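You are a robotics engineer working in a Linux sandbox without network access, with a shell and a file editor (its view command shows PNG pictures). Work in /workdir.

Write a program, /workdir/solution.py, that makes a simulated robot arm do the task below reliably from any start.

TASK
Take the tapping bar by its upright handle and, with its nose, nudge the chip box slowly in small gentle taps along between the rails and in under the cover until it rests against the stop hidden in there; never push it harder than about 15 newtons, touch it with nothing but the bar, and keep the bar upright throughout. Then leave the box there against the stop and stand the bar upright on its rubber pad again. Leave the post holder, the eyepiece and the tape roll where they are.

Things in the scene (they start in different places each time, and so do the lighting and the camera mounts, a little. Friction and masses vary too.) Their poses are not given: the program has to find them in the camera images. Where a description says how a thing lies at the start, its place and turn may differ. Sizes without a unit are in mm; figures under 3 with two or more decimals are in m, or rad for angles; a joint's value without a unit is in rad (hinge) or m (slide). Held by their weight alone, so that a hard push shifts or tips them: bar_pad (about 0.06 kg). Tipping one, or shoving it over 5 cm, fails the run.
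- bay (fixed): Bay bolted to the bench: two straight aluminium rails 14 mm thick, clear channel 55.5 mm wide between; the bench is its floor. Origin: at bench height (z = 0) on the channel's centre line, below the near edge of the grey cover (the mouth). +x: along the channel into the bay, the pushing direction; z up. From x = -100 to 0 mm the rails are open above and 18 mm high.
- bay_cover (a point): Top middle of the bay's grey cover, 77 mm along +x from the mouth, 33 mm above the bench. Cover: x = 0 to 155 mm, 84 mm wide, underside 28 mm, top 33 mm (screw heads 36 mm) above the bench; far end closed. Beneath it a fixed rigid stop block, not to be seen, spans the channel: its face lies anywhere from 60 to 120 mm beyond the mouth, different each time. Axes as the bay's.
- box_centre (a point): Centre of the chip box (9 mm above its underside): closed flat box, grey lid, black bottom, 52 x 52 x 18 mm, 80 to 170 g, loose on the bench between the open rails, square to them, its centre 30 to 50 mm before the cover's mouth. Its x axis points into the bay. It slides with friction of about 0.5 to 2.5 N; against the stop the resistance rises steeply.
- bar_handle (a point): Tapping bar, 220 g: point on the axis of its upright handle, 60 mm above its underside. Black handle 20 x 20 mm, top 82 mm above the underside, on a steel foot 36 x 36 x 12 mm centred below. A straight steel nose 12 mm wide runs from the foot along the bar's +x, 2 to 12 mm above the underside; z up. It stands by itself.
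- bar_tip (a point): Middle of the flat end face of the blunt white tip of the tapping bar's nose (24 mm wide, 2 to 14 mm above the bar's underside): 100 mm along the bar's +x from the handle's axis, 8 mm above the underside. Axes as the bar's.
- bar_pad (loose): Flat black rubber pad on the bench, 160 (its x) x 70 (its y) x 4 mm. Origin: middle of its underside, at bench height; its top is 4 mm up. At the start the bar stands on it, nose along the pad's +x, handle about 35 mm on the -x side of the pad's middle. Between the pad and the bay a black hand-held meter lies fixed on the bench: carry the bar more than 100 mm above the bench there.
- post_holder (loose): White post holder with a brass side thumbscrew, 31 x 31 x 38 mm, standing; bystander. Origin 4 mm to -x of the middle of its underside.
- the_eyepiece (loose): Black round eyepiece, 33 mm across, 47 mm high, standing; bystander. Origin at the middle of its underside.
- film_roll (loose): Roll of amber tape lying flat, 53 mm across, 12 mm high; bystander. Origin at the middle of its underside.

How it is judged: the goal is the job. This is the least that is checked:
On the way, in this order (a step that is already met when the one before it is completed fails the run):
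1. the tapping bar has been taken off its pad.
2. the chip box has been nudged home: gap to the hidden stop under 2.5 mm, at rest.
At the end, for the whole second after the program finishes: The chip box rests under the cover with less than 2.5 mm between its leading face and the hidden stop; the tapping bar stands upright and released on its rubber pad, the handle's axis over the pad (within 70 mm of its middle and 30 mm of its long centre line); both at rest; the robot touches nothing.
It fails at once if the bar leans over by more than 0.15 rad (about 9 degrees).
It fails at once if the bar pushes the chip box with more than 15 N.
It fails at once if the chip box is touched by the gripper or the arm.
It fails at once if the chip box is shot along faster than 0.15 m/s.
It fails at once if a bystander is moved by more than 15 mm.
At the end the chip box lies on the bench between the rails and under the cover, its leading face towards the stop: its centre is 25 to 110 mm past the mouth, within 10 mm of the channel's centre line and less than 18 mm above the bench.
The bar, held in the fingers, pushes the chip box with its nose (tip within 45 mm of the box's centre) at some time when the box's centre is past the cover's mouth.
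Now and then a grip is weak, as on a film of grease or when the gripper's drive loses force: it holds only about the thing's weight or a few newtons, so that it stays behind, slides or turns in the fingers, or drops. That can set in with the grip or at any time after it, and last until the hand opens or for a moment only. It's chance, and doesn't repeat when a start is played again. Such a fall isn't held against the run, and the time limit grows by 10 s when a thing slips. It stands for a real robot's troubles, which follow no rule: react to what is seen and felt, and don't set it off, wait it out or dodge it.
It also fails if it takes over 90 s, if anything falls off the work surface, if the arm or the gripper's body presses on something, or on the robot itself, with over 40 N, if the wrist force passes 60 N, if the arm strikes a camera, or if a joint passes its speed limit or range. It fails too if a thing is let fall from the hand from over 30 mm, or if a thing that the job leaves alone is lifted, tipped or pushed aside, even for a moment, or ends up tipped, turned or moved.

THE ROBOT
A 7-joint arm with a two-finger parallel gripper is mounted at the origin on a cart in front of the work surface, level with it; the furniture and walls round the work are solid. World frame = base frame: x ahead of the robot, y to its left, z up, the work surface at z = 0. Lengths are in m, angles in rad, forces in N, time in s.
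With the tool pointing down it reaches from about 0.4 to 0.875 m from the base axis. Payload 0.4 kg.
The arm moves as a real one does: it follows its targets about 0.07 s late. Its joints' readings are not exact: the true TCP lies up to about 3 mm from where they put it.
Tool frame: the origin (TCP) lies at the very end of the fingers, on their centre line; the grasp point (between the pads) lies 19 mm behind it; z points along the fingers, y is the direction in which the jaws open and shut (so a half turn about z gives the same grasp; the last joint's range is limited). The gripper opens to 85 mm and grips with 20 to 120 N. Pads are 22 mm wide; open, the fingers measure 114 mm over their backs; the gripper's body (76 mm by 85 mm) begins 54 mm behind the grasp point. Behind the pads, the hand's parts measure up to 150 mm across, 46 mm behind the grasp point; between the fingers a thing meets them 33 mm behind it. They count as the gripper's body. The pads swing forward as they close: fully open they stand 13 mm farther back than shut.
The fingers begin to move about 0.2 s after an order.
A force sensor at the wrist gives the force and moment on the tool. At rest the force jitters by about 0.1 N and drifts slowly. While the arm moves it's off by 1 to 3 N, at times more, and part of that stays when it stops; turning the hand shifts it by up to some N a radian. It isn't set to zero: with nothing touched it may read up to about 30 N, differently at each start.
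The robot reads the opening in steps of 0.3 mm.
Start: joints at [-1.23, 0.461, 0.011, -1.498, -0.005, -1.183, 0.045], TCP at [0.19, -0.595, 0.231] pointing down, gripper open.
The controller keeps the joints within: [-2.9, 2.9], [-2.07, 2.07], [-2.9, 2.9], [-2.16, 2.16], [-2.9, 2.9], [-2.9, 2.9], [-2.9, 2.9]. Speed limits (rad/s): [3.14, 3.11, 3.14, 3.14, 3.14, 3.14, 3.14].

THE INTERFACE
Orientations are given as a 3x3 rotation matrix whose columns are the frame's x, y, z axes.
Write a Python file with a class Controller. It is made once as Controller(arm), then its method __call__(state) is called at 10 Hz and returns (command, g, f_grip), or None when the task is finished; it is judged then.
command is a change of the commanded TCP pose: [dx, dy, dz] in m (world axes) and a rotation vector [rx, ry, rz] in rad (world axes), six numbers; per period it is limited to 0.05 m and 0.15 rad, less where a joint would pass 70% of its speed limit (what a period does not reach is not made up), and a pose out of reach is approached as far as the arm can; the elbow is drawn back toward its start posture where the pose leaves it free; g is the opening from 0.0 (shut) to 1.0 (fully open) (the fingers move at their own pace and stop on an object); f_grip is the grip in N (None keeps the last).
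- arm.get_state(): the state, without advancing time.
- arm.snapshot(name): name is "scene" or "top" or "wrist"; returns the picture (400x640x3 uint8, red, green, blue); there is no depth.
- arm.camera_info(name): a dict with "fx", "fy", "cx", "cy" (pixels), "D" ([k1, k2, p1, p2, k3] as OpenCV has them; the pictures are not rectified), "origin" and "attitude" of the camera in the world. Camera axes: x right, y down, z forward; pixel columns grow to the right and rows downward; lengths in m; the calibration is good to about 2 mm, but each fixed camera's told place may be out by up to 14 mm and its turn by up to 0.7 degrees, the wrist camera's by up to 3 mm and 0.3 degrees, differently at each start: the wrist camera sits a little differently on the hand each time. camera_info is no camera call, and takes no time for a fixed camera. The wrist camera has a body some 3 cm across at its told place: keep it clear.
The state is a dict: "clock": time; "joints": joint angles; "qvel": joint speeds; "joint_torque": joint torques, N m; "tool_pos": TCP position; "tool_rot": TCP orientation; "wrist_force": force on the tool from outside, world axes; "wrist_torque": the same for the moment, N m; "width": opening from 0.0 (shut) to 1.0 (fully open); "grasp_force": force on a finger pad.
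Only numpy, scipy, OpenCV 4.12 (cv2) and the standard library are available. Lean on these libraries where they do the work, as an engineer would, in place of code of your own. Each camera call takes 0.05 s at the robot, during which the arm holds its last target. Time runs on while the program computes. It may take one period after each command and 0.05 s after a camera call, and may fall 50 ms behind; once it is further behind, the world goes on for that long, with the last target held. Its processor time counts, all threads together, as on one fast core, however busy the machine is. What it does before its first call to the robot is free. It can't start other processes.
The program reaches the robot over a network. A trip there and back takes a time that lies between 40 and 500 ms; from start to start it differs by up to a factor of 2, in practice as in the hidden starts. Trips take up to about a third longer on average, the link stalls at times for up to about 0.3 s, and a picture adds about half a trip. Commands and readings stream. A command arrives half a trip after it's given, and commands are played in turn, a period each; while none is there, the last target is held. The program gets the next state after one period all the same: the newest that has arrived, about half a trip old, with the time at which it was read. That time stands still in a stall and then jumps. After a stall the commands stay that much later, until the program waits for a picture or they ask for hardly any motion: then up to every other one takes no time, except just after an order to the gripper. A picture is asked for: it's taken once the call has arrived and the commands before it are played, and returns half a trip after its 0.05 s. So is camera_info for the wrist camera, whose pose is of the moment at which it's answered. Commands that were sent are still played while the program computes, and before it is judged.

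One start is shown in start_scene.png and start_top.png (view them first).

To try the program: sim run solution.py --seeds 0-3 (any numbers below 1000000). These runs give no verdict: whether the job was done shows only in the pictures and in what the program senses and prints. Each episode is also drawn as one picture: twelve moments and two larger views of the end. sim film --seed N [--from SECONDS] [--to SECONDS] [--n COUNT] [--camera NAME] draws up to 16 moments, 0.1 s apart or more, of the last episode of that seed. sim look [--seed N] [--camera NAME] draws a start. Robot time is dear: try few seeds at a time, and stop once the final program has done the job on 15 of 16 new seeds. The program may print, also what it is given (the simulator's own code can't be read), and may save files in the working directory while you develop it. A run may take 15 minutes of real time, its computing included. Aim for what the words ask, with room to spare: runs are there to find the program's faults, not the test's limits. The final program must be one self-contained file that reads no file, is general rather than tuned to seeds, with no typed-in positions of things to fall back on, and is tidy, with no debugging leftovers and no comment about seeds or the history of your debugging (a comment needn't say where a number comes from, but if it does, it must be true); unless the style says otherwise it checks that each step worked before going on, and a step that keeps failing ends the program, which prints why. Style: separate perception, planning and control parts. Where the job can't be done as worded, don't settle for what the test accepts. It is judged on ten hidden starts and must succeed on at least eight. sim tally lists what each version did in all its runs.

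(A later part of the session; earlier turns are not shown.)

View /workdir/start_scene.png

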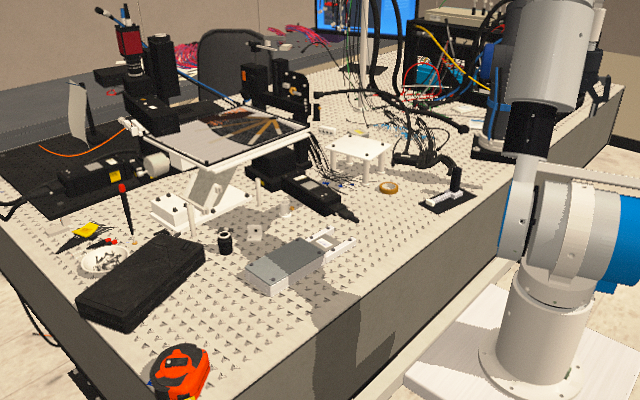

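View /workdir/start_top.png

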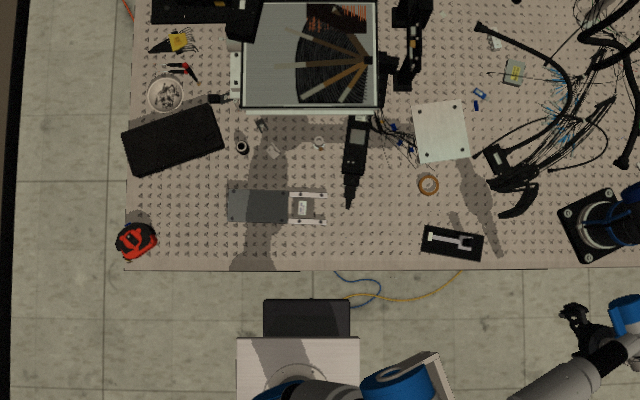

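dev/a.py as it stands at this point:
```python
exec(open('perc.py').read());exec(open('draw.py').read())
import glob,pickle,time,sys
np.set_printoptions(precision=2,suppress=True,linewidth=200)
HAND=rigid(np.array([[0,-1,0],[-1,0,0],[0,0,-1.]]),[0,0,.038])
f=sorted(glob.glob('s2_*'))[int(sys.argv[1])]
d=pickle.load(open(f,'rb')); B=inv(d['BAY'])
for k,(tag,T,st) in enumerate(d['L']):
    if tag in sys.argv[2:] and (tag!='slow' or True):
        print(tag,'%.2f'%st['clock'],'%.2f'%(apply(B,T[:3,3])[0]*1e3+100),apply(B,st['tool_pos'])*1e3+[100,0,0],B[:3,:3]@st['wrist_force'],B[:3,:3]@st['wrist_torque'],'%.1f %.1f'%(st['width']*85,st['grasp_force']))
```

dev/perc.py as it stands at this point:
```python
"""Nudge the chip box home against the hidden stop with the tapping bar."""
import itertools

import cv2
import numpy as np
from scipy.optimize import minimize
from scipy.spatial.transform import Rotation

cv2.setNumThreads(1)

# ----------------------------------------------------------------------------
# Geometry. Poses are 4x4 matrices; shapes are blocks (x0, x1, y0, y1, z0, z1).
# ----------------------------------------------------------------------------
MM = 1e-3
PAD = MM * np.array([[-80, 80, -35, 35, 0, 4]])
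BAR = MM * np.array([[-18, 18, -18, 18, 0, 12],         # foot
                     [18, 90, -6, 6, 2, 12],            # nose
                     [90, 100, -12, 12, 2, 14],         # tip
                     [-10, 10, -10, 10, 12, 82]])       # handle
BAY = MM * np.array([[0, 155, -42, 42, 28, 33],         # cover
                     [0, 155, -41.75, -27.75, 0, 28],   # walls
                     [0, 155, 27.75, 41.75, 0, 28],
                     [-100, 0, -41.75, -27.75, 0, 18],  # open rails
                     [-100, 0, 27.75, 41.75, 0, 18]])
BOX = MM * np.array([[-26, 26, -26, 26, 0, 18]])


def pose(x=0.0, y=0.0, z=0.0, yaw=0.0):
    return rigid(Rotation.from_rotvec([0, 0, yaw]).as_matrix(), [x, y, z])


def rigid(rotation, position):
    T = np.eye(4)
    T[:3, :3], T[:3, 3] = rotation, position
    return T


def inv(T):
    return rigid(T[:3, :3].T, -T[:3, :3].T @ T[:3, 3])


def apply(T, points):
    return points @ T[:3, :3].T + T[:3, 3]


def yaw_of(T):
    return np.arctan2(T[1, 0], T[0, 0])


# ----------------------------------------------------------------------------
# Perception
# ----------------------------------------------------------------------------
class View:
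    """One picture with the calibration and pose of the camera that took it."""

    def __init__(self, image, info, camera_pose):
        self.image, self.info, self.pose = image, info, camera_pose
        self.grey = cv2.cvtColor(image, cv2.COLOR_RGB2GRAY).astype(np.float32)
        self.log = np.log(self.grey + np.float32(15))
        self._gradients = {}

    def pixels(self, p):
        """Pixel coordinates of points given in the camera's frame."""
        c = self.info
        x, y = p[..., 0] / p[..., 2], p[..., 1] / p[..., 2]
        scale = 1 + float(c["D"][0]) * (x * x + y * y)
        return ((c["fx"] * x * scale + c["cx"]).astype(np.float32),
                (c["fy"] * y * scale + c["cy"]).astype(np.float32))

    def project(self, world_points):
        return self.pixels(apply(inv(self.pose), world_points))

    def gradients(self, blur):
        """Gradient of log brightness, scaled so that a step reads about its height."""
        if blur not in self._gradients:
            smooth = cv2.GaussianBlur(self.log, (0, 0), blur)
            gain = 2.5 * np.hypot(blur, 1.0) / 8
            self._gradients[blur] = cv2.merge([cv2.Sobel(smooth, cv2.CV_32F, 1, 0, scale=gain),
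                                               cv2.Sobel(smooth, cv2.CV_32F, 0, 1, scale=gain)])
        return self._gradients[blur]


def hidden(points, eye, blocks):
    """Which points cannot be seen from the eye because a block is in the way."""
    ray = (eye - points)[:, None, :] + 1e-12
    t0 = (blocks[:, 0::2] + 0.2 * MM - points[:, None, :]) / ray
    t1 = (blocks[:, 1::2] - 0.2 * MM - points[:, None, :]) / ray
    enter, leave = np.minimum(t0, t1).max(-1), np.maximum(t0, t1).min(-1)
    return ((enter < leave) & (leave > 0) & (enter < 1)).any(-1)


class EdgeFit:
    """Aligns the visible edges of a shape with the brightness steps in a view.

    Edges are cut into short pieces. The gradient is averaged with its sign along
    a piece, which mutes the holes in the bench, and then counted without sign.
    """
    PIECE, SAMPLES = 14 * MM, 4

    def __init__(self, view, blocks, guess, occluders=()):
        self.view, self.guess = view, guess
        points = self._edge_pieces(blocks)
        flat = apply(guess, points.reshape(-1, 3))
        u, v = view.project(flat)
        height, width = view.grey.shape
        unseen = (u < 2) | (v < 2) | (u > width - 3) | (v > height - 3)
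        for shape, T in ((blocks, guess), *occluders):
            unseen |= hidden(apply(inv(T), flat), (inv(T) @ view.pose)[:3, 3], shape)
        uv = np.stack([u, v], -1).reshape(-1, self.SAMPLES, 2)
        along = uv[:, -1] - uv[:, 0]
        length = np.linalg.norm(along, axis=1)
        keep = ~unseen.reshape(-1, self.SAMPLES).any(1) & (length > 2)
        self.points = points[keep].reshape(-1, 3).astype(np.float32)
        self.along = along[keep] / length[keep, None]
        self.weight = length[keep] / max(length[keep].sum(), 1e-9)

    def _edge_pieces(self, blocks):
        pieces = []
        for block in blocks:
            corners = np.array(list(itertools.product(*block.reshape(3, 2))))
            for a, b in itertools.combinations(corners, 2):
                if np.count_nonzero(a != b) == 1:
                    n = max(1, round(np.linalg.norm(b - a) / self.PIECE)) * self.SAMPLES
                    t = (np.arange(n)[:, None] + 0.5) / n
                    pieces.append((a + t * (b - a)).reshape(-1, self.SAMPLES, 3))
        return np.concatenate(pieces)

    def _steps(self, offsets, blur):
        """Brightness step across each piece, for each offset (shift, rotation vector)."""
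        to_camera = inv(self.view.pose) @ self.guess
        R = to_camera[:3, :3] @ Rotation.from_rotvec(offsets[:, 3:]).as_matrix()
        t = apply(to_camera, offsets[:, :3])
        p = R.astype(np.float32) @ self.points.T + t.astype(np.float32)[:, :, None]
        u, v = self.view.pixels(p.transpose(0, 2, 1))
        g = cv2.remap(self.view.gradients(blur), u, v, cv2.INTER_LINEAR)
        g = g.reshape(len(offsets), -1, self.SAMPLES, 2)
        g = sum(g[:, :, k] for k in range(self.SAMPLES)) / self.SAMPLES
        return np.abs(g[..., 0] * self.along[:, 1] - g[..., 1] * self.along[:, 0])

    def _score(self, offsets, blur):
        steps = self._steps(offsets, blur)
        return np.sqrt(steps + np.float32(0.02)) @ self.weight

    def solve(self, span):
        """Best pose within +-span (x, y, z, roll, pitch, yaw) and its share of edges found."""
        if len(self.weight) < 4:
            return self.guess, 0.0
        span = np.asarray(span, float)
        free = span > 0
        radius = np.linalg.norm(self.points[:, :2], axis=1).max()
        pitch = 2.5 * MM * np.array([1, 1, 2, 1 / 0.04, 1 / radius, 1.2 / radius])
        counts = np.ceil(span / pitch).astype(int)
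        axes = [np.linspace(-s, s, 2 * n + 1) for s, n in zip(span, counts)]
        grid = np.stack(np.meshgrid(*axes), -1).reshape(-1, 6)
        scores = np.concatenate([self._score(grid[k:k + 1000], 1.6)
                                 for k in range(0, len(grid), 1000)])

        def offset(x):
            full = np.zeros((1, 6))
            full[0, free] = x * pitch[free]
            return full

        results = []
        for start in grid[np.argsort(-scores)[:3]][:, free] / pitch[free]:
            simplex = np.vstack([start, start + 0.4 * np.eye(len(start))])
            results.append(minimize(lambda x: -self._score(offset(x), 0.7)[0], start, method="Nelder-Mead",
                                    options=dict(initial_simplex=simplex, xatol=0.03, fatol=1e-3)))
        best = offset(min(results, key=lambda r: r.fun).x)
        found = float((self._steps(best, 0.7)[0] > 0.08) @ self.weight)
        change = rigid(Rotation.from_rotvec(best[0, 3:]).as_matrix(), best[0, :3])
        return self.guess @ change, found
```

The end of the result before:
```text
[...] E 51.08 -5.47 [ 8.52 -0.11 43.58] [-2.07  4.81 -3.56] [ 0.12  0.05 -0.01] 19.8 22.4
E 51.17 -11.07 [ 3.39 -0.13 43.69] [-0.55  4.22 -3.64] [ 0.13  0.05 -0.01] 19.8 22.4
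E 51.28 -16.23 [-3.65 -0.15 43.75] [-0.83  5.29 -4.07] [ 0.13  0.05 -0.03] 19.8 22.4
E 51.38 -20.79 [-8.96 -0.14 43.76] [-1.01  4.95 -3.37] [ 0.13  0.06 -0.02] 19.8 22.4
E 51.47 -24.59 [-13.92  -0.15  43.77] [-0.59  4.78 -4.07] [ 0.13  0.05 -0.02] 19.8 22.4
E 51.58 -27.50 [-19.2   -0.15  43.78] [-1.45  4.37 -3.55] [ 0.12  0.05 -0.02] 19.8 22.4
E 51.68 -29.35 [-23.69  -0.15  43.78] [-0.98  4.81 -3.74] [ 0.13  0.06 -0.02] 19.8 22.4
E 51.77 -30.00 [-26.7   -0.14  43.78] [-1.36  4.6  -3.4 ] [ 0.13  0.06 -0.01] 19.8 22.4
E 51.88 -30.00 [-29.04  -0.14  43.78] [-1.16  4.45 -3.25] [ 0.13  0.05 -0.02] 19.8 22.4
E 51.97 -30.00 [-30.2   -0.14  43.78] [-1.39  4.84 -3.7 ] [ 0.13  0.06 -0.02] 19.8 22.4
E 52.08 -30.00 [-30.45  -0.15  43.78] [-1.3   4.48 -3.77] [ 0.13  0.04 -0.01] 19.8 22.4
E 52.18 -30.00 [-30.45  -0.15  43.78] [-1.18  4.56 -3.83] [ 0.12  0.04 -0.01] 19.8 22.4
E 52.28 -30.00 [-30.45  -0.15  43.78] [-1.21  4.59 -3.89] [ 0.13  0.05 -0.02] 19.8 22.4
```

```bash
cd /workdir/dev; mv s2_* old/; python3 - <<'E'
s=open('perc.py').read()
s=s.replace('''"""Nudge the chip box home against the hidden stop with the tapping bar."""''','''"""Nudge the chip box home against the hidden stop with the tapping bar.

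Perception  finds pad and bay roughly in the top camera, then fits their edges,
            the bar's and the box's in the wrist camera.
Planning    gives the poses to pass through and the length of each tap.
Control     streams the motions and taps, and watches the grip and the forces.
Task        puts the steps in order, checks them and recovers from a slipping bar.

The jaws close along the bar's nose, so that the push is borne by the faces of the
pads rather than by friction, and the wrist camera sees the bar from the side.
"""''')
s=s.replace("[18, 90, -6","[18, 88, -6").replace("[90, 100, -12","[88, 100, -12")
s=s.replace('''BOX = MM * np.array([[-26, 26, -26, 26, 0, 18]])
''','''BOX = MM * np.array([[-26, 26, -26, 26, 0, 18]])
PAD_TOP, NOSE, BOX_HALF = 4 * MM, 100 * MM, 26 * MM
HANDLE_ON_PAD = -35 * MM
STOP_RANGE = np.array([60, 120]) * MM - 2 * BOX_HALF    # the tip's x in the bay, box home


class Failure(Exception):
    """A step cannot be completed."""


class Slipped(Exception):
    """The bar has moved in the fingers or left them."""
''')
open('../solution.py','w').write(s+'''class PlanView:
    """A view resampled onto a level plane, for sweeping stencils over it at all headings."""

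    def __init__(self, view, x_range, y_range, z, cell):
        X, Y = np.meshgrid(np.arange(*x_range, cell), np.arange(*y_range, cell))
        u, v = view.project(np.stack([X, Y, np.full_like(X, z)], -1))
        self.grey = cv2.remap(view.grey, u, v, cv2.INTER_LINEAR, borderMode=cv2.BORDER_REPLICATE)
        self.corner, self.cell = np.array([x_range[0], y_range[0]]), cell
        log = np.log(self.grey + np.float32(8))
        self.gx = cv2.Sobel(log, cv2.CV_32F, 1, 0, scale=1 / 8)
        self.gy = cv2.Sobel(log, cv2.CV_32F, 0, 1, scale=1 / 8)

    def _slopes(self, yaw):
        c, s = float(np.cos(yaw)), float(np.sin(yaw))
        return np.abs(c * self.gx + s * self.gy), np.abs(c * self.gy - s * self.gx)

    def brightness(self, _yaw):
        return np.minimum(self.grey / np.median(self.grey), np.float32(0.8))

    def lengthwise(self, yaw):
        """Near +1 on edges that run along the heading, near -1 on edges across it."""
        along, across = self._slopes(yaw)
        return (across - along) / (along + across + np.float32(0.02))

    def texture(self, yaw):
        slope = sum(self._slopes(yaw))
        return slope / (slope + np.float32(0.02))

    def _stencil(self, rectangles, half):
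        axis = (np.arange(3 * (2 * half + 1)) - 3 * half - 1) * self.cell / 3 / MM
        x, y = np.meshgrid(axis, axis)
        fine = np.zeros(x.shape, np.float32)
        for x0, x1, y0, y1, value in rectangles:
            fine[(x >= x0) & (x < x1) & (y >= y0) & (y < y1)] = value
        return cv2.resize(fine, (2 * half + 1,) * 2, interpolation=cv2.INTER_AREA)

    def sweep(self, layers, step_degrees, count):
        """The best distinct poses for layers of (feature, rectangles in mm with a weight)."""
        reach = max(np.hypot(np.abs(r[:2]).max(), np.abs(r[2:4]).max()) for _, rs in layers for r in rs)
        half = int(reach * MM / self.cell) + 1
        stencils = [self._stencil(rectangles, half) for _, rectangles in layers]
        hits = []
        for degrees in np.arange(0, 360, step_degrees):
            yaw = np.radians(degrees)
            turn = cv2.getRotationMatrix2D((half, half), -float(degrees), 1)
            response = sum(cv2.filter2D(feature(yaw), -1, cv2.warpAffine(stencil, turn, stencil.shape))
                           for (feature, _), stencil in zip(layers, stencils))
            _, score, _, at = cv2.minMaxLoc(response)
            hits.append((score, pose(*(self.corner + self.cell * np.array(at)), 0, yaw)))
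        best = []
        for _, T in sorted(hits, key=lambda hit: -hit[0]):
            if all(distance(T, other) > 0.02 or abs(yaw_of(inv(T) @ other)) > 0.3 for other in best):
                best.append(T)
        return best[:count]


class Perception:
    """Takes pictures and turns them into poses."""
    WORKSPACE = (0.3, 0.85), (-0.6, 0.6)     # in front of the arm and within its reach

    def __init__(self, arm, tool):
        self.arm = arm
        self.info = arm.camera_info("wrist")
        self.mount = inv(tool) @ rigid(self.info["attitude"], self.info["origin"])

    def top_view(self):
        info = self.arm.camera_info("top")
        return View(self.arm.snapshot("top"), info, rigid(info["attitude"], info["origin"]))

    def wrist_view(self):
        """A wrist picture and the robot's state at that moment."""
        image = self.arm.snapshot("wrist")
        state = self.arm.get_state()
        return View(image, self.info, tool_pose(state) @ self.mount), state

    def pad_candidates(self, top):
        """A dark rectangle on the light bench, with the bright bar on it."""
        plan = PlanView(top, *self.WORKSPACE, 10 * MM, 2.5 * MM)
        shape = [(-88, 88, -43, 43, 1), (-80, 80, -35, 35, -0.62), (-53, -17, -18, 18, 0.3),
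                 (-17, 55, -6, 6, 1.8), (55, 65, -12, 12, 1.8)]
        return plan.sweep([(plan.brightness, shape)], 6, 2)

    def bay_candidates(self, top):
        """The long edges of rails and cover, round a plain cover."""
        plan = PlanView(top, *self.WORKSPACE, 26 * MM, 2.5 * MM)
        edges = [(-100, end, y - 1.6, y + 1.6, 1) for y, end in ((-42, 155), (42, 155), (-28, 0), (28, 0))]
        edges += [(x - 1.6, x + 1.6, -42, 42, -1) for x in (0, 155)]
        return plan.sweep([(plan.lengthwise, edges), (plan.texture, [(10, 145, -33, 33, -0.25)])], 3, 2)

    @staticmethod
    def fit_level(view, shape, guess, shift, turn, least, occluders=()):
        """Pose of a shape that lies level near the guess, or None."""
        T, _ = EdgeFit(view, shape, guess, occluders).solve([shift, shift, 0, 0, 0, turn])
        T, found = EdgeFit(view, shape, T, occluders).solve([MM, MM, 0, 0, 0, 0.01])
        return T if found > least else None

    @staticmethod
    def box_rear(view, bay, occluders=()):
        """The x of the box's trailing face between the open rails, or None."""
        fit = EdgeFit(view, BOX, bay @ pose(-40 * MM), [(BAY, bay), *occluders])
        box, found = fit.solve([14 * MM, 0, 0, 0, 0, 0])
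        return (inv(bay) @ box)[0, 3] - BOX_HALF if found > 0.4 else None

    @staticmethod
    def slide(view, expected, occluders):
        """How far below its expected pose the held bar is seen, or None if it is not seen."""
        fit = EdgeFit(view, BAR, expected @ pose(z=-12 * MM), occluders)
        bar, found = fit.solve([0, 0, 22 * MM, 0, 0, 0])
        return -(inv(expected) @ bar)[2, 3] if found > 0.5 else None

    @staticmethod
    def search_bar(view, near, occluders):
        """Pose of the bar standing at any heading somewhere round a point, or None."""
        x, y = near[:2, 3]
        plan = PlanView(view, (x - 0.13, x + 0.13), (y - 0.15, y + 0.15), 14 * MM, 1.5 * MM)
        edges = [(x0, x1, s * y - 1.2, s * y + 1.2, 1) for s in (-1, 1)
                 for x0, x1, y in ((-18, 18, 18), (18, 88, 6), (88, 100, 12))]
        edges += [(x - 1.2, x + 1.2, -y, y, -1) for x, y in ((-18, 18), (100, 12))]
        handle = [(-16, 16, -16, 16, 0.2), (-10, 10, -10, 10, -1.5), (20, 98, -4, 4, 0.3)]
        fits = []
        for guess in plan.sweep([(plan.lengthwise, edges), (plan.brightness, handle)], 4, 4):
            fit = EdgeFit(view, BAR, guess @ pose(z=2 * MM), occluders)
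            fits.append(fit.solve([6 * MM, 6 * MM, 0, 0, 0, 0.06]))
        bar, found = max(fits, key=lambda fit: fit[1])
        return bar if found > 0.6 else None


# ----------------------------------------------------------------------------
# Planning
# ----------------------------------------------------------------------------
GRASP = rigid([[0, -1, 0], [-1, 0, 0], [0, 0, -1]], [0, 0, 38 * MM])    # the tool in the bar's frame
LOOK_HEIGHT = 100 * MM      # these are heights of the bar's underside, held or imagined
CARRY_HEIGHT = 112 * MM
TAP_HEIGHT = 5.5 * MM
INNER_RADIUS = 0.45         # paths bend outwards here, where the elbow nears its limit
PERIOD = 0.1


def at_height(bar, z):
    return pose(*bar[:2, 3], z, yaw_of(bar))


def in_channel(bay, tip_x, z=TAP_HEIGHT):
    """The bar's pose on the bay's centre line with its tip at tip_x."""
    return bay @ pose(tip_x - NOSE, 0, z)


def tip_in(bay, bar):
    return apply(inv(bay) @ bar, np.array([NOSE, 0, 0]))


def is_in_channel(bay, bar):
    x, y, z = tip_in(bay, bar)
    return -0.1 < x < 0.08 and abs(y) < 16 * MM and z < 12 * MM and abs(yaw_of(inv(bay) @ bar)) < 0.3


def path(start, goal, speed, acceleration=0.8):
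    """Poses a period apart from start to goal, easing in and out."""
    shift = goal[:3, 3] - start[:3, 3]
    turn = Rotation.from_matrix(goal[:3, :3] @ start[:3, :3].T).as_rotvec()
    length = np.linalg.norm(shift)
    duration = max(length / speed, np.sqrt(6 * length / acceleration), np.linalg.norm(turn) / 0.7)
    inner = min(INNER_RADIUS, np.hypot(*start[:2, 3]), np.hypot(*goal[:2, 3]))
    steps = max(2, int(np.ceil(duration / PERIOD)))
    for t in np.arange(1, steps + 1) / steps:
        s = t * t * (3 - 2 * t)
        position = start[:3, 3] + s * shift
        position[:2] *= max(1.0, inner / np.hypot(*position[:2]))
        yield rigid(Rotation.from_rotvec(s * turn).as_matrix() @ start[:3, :3], position)


class TapPlan:
    """Chooses each tap from the reach and the force of the taps before it.

    Against the stop the force rises by about STIFFNESS, so where the stop may be
    the taps are short enough that a whole one stays well under the force limit.
    """
    LONG, SHORT, PROBE = 4 * MM, 1.5 * MM, 0.6 * MM
    MARGIN = 6 * MM             # uncertainty of the tip's place in the bay
    STIFFNESS = 5.0 / MM
    RISE, FIRM, AIM = 1.0, 4.2, 5.5     # N: above the sliding force; surely blocked; wanted

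    def __init__(self):
        self.sliding = []       # forces of the taps that moved the box
        self.firm_at = None
        self.home = False

    def is_free(self, goal):
        """Whether a tap to this goal ends short of any possible stop."""
        return goal <= STOP_RANGE[0] - self.MARGIN

    def advance(self, goal, reach, force):
        """The next goal after a tap to the given goal."""
        usual = np.median(self.sliding[-8:]) if self.sliding else 1.0
        if force > max(self.FIRM, usual + 2 * self.RISE):
            self.home = self.firm_at is not None and abs(reach - self.firm_at) < self.PROBE
            self.firm_at = reach
        if force > usual + self.RISE:
            if force < self.FIRM and goal - reach < 2.5 * MM:
                self.sliding.append(force)
            return goal + np.clip((max(self.AIM, usual + 3) - force) / self.STIFFNESS, -2 * MM, self.PROBE)
        self.sliding.append(force)
        return goal + (self.PROBE if self.firm_at is not None and reach < self.firm_at + 2 * MM else self.SHORT)


# ----------------------------------------------------------------------------
# Control. Motions are generators that yield once a period.
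# ----------------------------------------------------------------------------
class Control:
    """Holds the arm's target. Poses given to it are those of the bar, held or imagined."""
    GRIP, STROKE = 60.0, 85 * MM
    LEVER = 0.19                # from the force sensor down to the bar's tip

    # A tap, as offsets from its goal. The joints stick over the first 3 mm or so of a
    # reversal, so this draws the tip about 2 mm clear of the box after each push.
    LONG_TAP = MM * np.array([-4.5, -1.5, 0, -4, -5.5])
    SHORT_TAP = MM * np.array([-2, -0.5, 0, 0, -5, -5])
    REST = -3.5 * MM

    def __init__(self, state):
        self.state = state
        self.target = self.sent = tool_pose(state)
        self.opening = 1.0
        self.holding = False

    def command(self):
        turn = Rotation.from_matrix(self.target[:3, :3] @ self.sent[:3, :3].T).as_rotvec()
        step = np.concatenate([self.target[:3, 3] - self.sent[:3, 3], turn])
        self.sent = self.target
        return step, self.opening, self.GRIP

    @property
    def bar(self):
        return tool_pose(self.state) @ inv(GRASP)

    @property
    def width(self):
        return self.state["width"] * self.STROKE

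    @property
    def grips_firmly(self):
        return abs(self.width - 19.5 * MM) < 2 * MM and self.state["grasp_force"] > self.GRIP / 2

    def step(self, bar=None):
        if bar is not None:
            self.target = bar @ GRASP
        yield
        if self.holding and self.width < 14 * MM:
            raise Slipped("the bar left the fingers")

    def hold(self, periods):
        for _ in range(periods):
            yield from self.step()

    def until(self, condition, seconds):
        """Holds still until the condition is met; returns whether it was met in time."""
        deadline = self.state["clock"] + seconds
        while not condition() and self.state["clock"] < deadline:
            yield from self.step()
        return condition()

    def move(self, bar, speed=0.3):
        for waypoint in path(self.target @ inv(GRASP), bar, speed):
            yield from self.step(waypoint)

    def arrive(self):
        """Waits for the arm to stand at its target, making up what the controller left out."""
        goal = self.target
        for _ in range(3):
            if (yield from self.until(lambda: distance(tool_pose(self.state), goal) < 2.5 * MM
                                      and is_still(self.state), 1.6)):
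                return
            self.target = self.sent = tool_pose(self.state)
            yield from self.move(goal @ inv(GRASP), 0.05)
        raise Failure("the arm does not reach its target")

    def close(self):
        self.opening = 0.0
        yield from self.until(lambda: self.grips_firmly, 1.6)
        yield from self.hold(1)
        self.holding = True

    def open(self, width):
        self.holding, self.opening = False, width / self.STROKE
        if not (yield from self.until(lambda: self.width > width - 6 * MM, 2.5)):
            raise Failure("the gripper does not open")

    def touch_down(self, expected, lowest):
        """Lowers the bar until it bears on what is below: quickly to just above the expected height."""
        bar = self.target @ inv(GRASP)
        z = min(bar[2, 3], expected + 4 * MM)
        yield from self.move(at_height(bar, z), 0.12)
        yield from self.until(lambda: self.bar[2, 3] < z + 2 * MM and is_still(self.state), 1.0)
        free = self.state["wrist_force"][2]
        while z > lowest and self.state["wrist_force"][2] < free + 2.0:
            z -= 0.6 * MM
            yield from self.step(at_height(bar, z))
        yield from self.hold(1)

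    def load(self, bay):
        """Raw push along the bay as the force and as the moment tell it, and the upward force."""
        force = self.state["wrist_force"]
        return np.array([-force @ bay[:3, 0], self.state["wrist_torque"] @ bay[:3, 1] / self.LEVER, force[2]])

    def tap(self, bay, goal, shape, wait):
        """One tap; returns the tip's x and the load in each period.

        With wait, it ends only when the readings show the tip drawing back again,
        so that the outcome is known, whatever the delay, before the next tap begins.
        """
        tips, loads = [], []
        deadline = self.state["clock"] + 2.0
        for k, offset in enumerate(itertools.chain(shape, itertools.repeat(self.REST))):
            if k >= len(shape) and (not wait or has_turned(tips) or self.state["clock"] > deadline):
                return np.array(tips), np.array(loads)
            yield from self.step(in_channel(bay, goal + offset))
            tips.append(tip_in(bay, self.bar)[0])
            loads.append(self.load(bay))


def is_still(state):
    return np.abs(state["qvel"]).max() < 0.04


def has_turned(tips):
    """Whether the tip has advanced and has since begun to draw back."""
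    tips = np.array(tips)
    advanced = np.flatnonzero(tips - np.minimum.accumulate(tips) > 0.4 * MM)
    return len(advanced) > 0 and tips[advanced[0]:].max() - tips[-1] > 0.05 * MM


# ----------------------------------------------------------------------------
# Task
# ----------------------------------------------------------------------------
class Task:
    ATTEMPTS = 5
    SLIDE_LIMIT = 3 * MM
    BACK_OFF = 8 * MM           # gap to the box when the bar is put into the channel

    def __init__(self, perception, control):
        self.eyes, self.arm = perception, control
        self.taps = TapPlan()
        self.bay = self.pad = self.bar = None   # bar: where it was last seen standing
        self.box_rear = None
        self.seat = None                        # the bar as first seen in the tool's frame
        self.slide = 0.0

    def run(self):
        yield from self.survey()
        for _ in range(self.ATTEMPTS):
            try:
                yield from self.pick_up()
                if not self.taps.home:
                    yield from self.enter_channel()
                    yield from self.tap_home()
                yield from self.return_bar()
                return
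            except Slipped as slip:
                print(f"{self.arm.state['clock']:.1f} s: {slip}; taking it again")
                yield from self.recover()
        raise Failure("the bar keeps slipping")

    def look(self):
        """A wrist view taken with the arm at rest."""
        yield from self.arm.hold(3)
        view, self.arm.state = self.eyes.wrist_view()
        if not is_still(self.arm.state) or distance(tool_pose(self.arm.state), self.arm.target) > 3 * MM:
            yield from self.arm.arrive()
            view, self.arm.state = self.eyes.wrist_view()
        return view

    def survey(self):
        top = self.eyes.top_view()
        bays, pads = self.eyes.bay_candidates(top), self.eyes.pad_candidates(top)
        for guess in bays:
            yield from self.arm.move(guess @ pose(-20 * MM, 0, LOOK_HEIGHT), 0.35)
            view = yield from self.look()
            self.bay = self.eyes.fit_level(view, BAY, guess, 0.035, 0.08, 0.5)
            if self.bay is not None:
                break
        else:
            raise Failure("the bay was not found")
        self.box_rear = self.eyes.box_rear(view, self.bay)
        if self.box_rear is None:
            raise Failure("the chip box was not found between the rails")
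        for guess in pads:
            yield from self.arm.move(guess @ pose(HANDLE_ON_PAD, 0, LOOK_HEIGHT))
            view = yield from self.look()
            self.pad = self.eyes.fit_level(view, PAD, guess, 0.035, 0.1, 0.7)
            if self.pad is not None:
                self.bar = self.eyes.fit_level(view, BAR, self.pad @ pose(HANDLE_ON_PAD, 0, PAD_TOP),
                                               0.018, 0.2, 0.7)
            if self.bar is not None:
                return
        raise Failure("the bar was not found on its pad")

    def pick_up(self):
        """Grips the standing bar and lifts it a little to see that it comes along."""
        self.arm.opening = 0.6
        yield from self.arm.move(self.bar @ pose(z=60 * MM))
        yield from self.arm.move(self.bar, 0.1)
        yield from self.arm.arrive()
        yield from self.arm.close()
        view, self.arm.state = self.eyes.wrist_view()
        self.slide = 0.0
        seen = self.eyes.fit_level(view, BAR, self.arm.bar, 5 * MM, 0.04, 0.5, [(BAY, self.bay)])
        if seen is None or not self.arm.grips_firmly:
            raise Slipped("the bar is not properly gripped")
        self.seat = inv(tool_pose(self.arm.state)) @ seen
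        lift = TAP_HEIGHT if is_in_channel(self.bay, self.bar) else 15 * MM
        yield from self.arm.move(self.bar @ pose(z=lift), 0.05)
        yield from self.arm.hold(1)
        self.check_grip()

    def check_grip(self):
        """Raises Slipped unless the bar sits in the fingers as it did; returns the view."""
        view, self.arm.state = self.eyes.wrist_view()
        slide = self.eyes.slide(view, tool_pose(self.arm.state) @ self.seat, [(BAY, self.bay)])
        if slide is None:
            raise Slipped("the bar is not seen in the fingers")
        self.slide = slide
        if abs(slide) > self.SLIDE_LIMIT:
            raise Slipped(f"the bar slid {slide / MM:.0f} mm")
        if not self.arm.grips_firmly:
            raise Slipped("the grip is weak")
        return view

    def carry(self, goal):
        """Takes the bar out from under the cover, up, and over to above the goal."""
        bar = self.arm.target @ inv(GRASP)
        if is_in_channel(self.bay, bar):
            tip_x = min(tip_in(self.bay, bar)[0], self.box_rear - self.BACK_OFF, -15 * MM)
            yield from self.arm.move(in_channel(self.bay, tip_x), 0.07)
            bar = in_channel(self.bay, tip_x, 20 * MM)
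            yield from self.arm.move(bar, 0.05)
            yield from self.arm.hold(1)
            self.check_grip()
        yield from self.arm.move(at_height(bar, CARRY_HEIGHT))
        self.check_grip()
        yield from self.arm.move(at_height(goal, CARRY_HEIGHT), 0.25)

    def enter_channel(self):
        if not is_in_channel(self.bay, self.bar):
            yield from self.carry(in_channel(self.bay, min(self.box_rear - self.BACK_OFF, -15 * MM)))
            self.check_grip()
            yield from self.arm.move(at_height(self.arm.target @ inv(GRASP), 30 * MM))
            yield from self.arm.arrive()
            view = self.check_grip()
            if self.box_rear < -50 * MM:
                rear = self.eyes.box_rear(view, self.bay, [(BAR, self.arm.bar)])
                self.box_rear = self.box_rear if rear is None else min(rear, self.box_rear)
            tip_x = min(self.box_rear - self.BACK_OFF, -15 * MM)
            yield from self.arm.move(in_channel(self.bay, tip_x), 0.05)
        else:
            tip_x = min(tip_in(self.bay, self.bar)[0], self.box_rear - self.BACK_OFF)
        if tip_x < self.box_rear - self.BACK_OFF or is_in_channel(self.bay, self.bar):
            yield from self.arm.move(in_channel(self.bay, self.box_rear - self.BACK_OFF), 0.03)
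        yield from self.arm.arrive()

    def tap_home(self):
        """Taps the box along until two firm taps in a row move it no further."""
        arm, plan, bay = self.arm, self.taps, self.bay
        zeros = [arm.load(bay)]         # readings with the tip clear of the box
        weight = zeros[0][2]
        goal = self.box_rear - 2 * MM
        while not plan.home:
            free = plan.is_free(goal)
            tips, loads = yield from arm.tap(bay, goal, arm.LONG_TAP if free else arm.SHORT_TAP, not free)
            reach = tips.max()
            self.box_rear = max(self.box_rear, reach)
            push = loads[:, :2] - np.median(zeros[-5:], axis=0)[:2]
            force = (push @ [0.25, 0.75]).max()
            zeros.append(loads[tips.argmin()])
            if free:
                if force > plan.AIM:
                    raise Failure("the box is jammed short of the stop")
                goal += plan.LONG if plan.is_free(goal + plan.LONG) else plan.SHORT
            else:
                goal = plan.advance(goal, reach, force)
            if reach > STOP_RANGE[1] + plan.MARGIN:
                raise Failure("no stop was felt within its possible range")
            upward = np.median(loads[:, 2])
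            if not arm.grips_firmly or (abs(upward - weight) > 1.3 and force < plan.FIRM):
                self.check_grip()
                weight = upward
        print(f"box home: stop {(reach + 2 * BOX_HALF) / MM:.0f} mm past the mouth, last tap {force:.1f} N")

    def return_bar(self):
        place = self.pad @ pose(HANDLE_ON_PAD, 0, PAD_TOP)
        yield from self.carry(place)
        yield from self.arm.move(at_height(place, 25 * MM))
        self.check_grip()
        yield from self.arm.touch_down(PAD_TOP, PAD_TOP - 3 * MM)
        view = yield from self.release()
        bar = self.eyes.fit_level(view, BAR, place, 0.015, 0.15, 0.7)
        if bar is None:
            raise Slipped("the bar is not seen standing on its pad")
        print("done: the bar stands on its pad")

    def release(self):
        """Lets go, rises clear of the handle and looks down at it."""
        yield from self.arm.open(50 * MM)
        yield from self.arm.move(at_height(self.arm.target @ inv(GRASP), LOOK_HEIGHT))
        return (yield from self.look())

    def recover(self):
        """Stands the bar down if it is still in the fingers, lets go and finds it again."""
        near = self.arm.bar
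        self.arm.holding = False
        if self.arm.width > 14 * MM:
            on_pad = np.all(np.abs((inv(self.pad) @ near)[:2, 3]) < PAD[0, 1:4:2])
            ground = PAD_TOP if on_pad else 0.0
            yield from self.arm.touch_down(ground + max(self.slide, 0), ground - MM)
        view = yield from self.release()
        self.bar = self.eyes.search_bar(view, near, [(BAY, self.bay)])
        if self.bar is None:
            raise Failure("the bar was not found standing after it slipped")
        on_pad = np.all(np.abs((inv(self.pad) @ self.bar)[:2, 3]) < PAD[0, 1:4:2])
        self.bar = self.eyes.fit_level(view, BAR, at_height(self.bar, PAD_TOP if on_pad else 0), 3 * MM, 0.03, 0.0,
                                       [(BAY, self.bay)])


class Controller:
    def __init__(self, arm):
        self.arm = arm
        self.control = self.steps = None

    def __call__(self, state):
        if self.control is None:
            self.control = Control(state)
            self.steps = Task(Perception(self.arm, tool_pose(state)), self.control).run()
        self.control.state = state
        try:
            next(self.steps)
        except StopIteration:
            return None
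        except Failure as failure:
            print(f"stopped at {state['clock']:.1f} s: {failure}")
            return None
        return self.control.command()
''')
s=open('../solution.py').read()
s=s.replace('''    return np.arctan2(T[1, 0], T[0, 0])
''','''    return np.arctan2(T[1, 0], T[0, 0])


def distance(A, B):
    return np.linalg.norm(A[:3, 3] - B[:3, 3])


def tool_pose(state):
    return rigid(state["tool_rot"], state["tool_pos"])
''')
open('../solution.py','w').write(s)
E
cat > hook.py <<'E'

# ---- development logging ----
import pickle, os, time
LOG={'L':[],'V':[],'ev':[]}
_C=Controller; CUR=[None]
def _clk(): return CUR[0].control.state['clock']
def _wrap(cls,name):
    f=getattr(cls,name)
    def g(self,*a,**k):
        LOG['ev'].append((round(_clk(),1),name))
        return (yield from f(self,*a,**k))
    setattr(cls,name,g)
for n in ('survey','pick_up','enter_channel','tap_home','return_bar','release','recover'): _wrap(Task,n)
_wv=Perception.wrist_view
def wv(self):
    v,st=_wv(self); LOG['V'].append((v.image,v.info,v.pose,st)); return v,st
Perception.wrist_view=wv
_tv=Perception.top_view
def tv(self):
    v=_tv(self); LOG['top']=(v.image,v.info,v.pose); return v
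Perception.top_view=tv
_sv=EdgeFit.solve
def sv(self,span):
    T,q=_sv(self,span); LOG.setdefault('F',[]).append((len(LOG['V'])-1,len(self.weight),self.guess,T,q,span)); return T,q
EdgeFit.solve=sv
_adv=TapPlan.advance
def adv(self,g,r,f):
    LOG.setdefault('taps',[]).append((_clk(),g*1e3,r*1e3,f)); return _adv(self,g,r,f)
TapPlan.advance=adv
_cg=Task.check_grip
def cg(self):
    try: return _cg(self)
    finally: LOG.setdefault('sl',[]).append((round(_clk(),1),round(float(self.slide)*1e3,1),round(LOG['F'][-1][4],2)))
Task.check_grip=cg
_ti=Task.__init__
def ti(self,*a): _ti(self,*a); LOG['task']=self
Task.__init__=ti
class Controller(_C):
    def __call__(s,st):
        CUR[0]=s
        try: r=super().__call__(st)
        except Exception:
            import traceback; print(traceback.format_exc()); r=None
        LOG['L'].append((s.control.target.copy(),st))
        if r is None:
            t=LOG.pop('task'); LOG.update(bay=t.bay,pad=t.pad)
            name='r_%d_%d'%(time.time()%100000,os.getpid())
            pickle.dump(LOG,open('/workdir/dev/%s.pkl'%name,'wb'))
            print(name,' '.join('%s:%.1f'%(n,c) for c,n in LOG['ev']))
            print('slides',' '.join('%.1f:%.1f/%.2f'%x for x in LOG.get('sl',[])))
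            if 'taps' in LOG:
                a=np.array(LOG['taps']); print('taps',len(a),'period %.2f'%np.diff(a[:,0]).mean(),'maxstride %.2f'%np.diff(a[:,2]).max(),'slideF %.1f'%np.median(a[:,3]),' '.join('(%.1f %.1f %.1fN)'%tuple(x[1:]) for x in a[-5:]))
        return r
E
cat > t0.py <<'E'
exec(open('../solution.py').read())
import glob,pickle,time
np.set_printoptions(precision=3,suppress=True)
P=Perception.__new__(Perception)
for f in sorted(glob.glob('s0_*')):
    i,im=pickle.load(open(f,'rb'))['top']; v=View(im,i,rigid(i['attitude'],i['origin'])); t=time.time()
    print(*[np.r_[T[:2,3],yaw_of(T)] for T in P.pad_candidates(v)+P.bay_candidates(v)],time.time()-t)
E
python3 t0.py
```

```text
[ 0.465 -0.2    1.885] [ 0.465 -0.197 -1.257] [0.502 0.21  1.518] [ 0.3   -0.598 -1.571] 1.7786951065063477
[ 0.43  -0.292  1.466] [ 0.43  -0.29  -1.571] [0.492 0.15  1.676] [0.772 0.008 1.571] 1.8800766468048096
[ 0.435 -0.232  1.676] [ 0.435 -0.235 -1.466] [0.485 0.175 1.414] [ 0.307 -0.588  1.571] 1.694493293762207
[ 0.412 -0.277  1.257] [ 0.412 -0.277 -1.885] [0.463 0.165 1.361] [ 0.795 -0.012  1.518] 1.6714599132537842
[ 0.41 -0.32  1.78] [ 0.407 -0.317 -1.361] [0.487 0.075 1.466] [ 0.785 -0.002  1.571] 1.8278028964996338
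[ 0.392 -0.275  1.99 ] [ 0.397 -0.27  -1.257] [0.443 0.158 1.466] [ 0.782 -0.015  1.518] 1.8500497341156006
[ 0.4   -0.31   1.466] [ 0.402 -0.31  -1.676] [ 0.77  -0.002  1.571] [0.487 0.098 1.414] 1.8384292125701904
[ 0.432 -0.282  1.361] [ 0.432 -0.282 -1.78 ] [0.522 0.105 1.466] [ 0.307 -0.578  1.571] 1.8453502655029297
```

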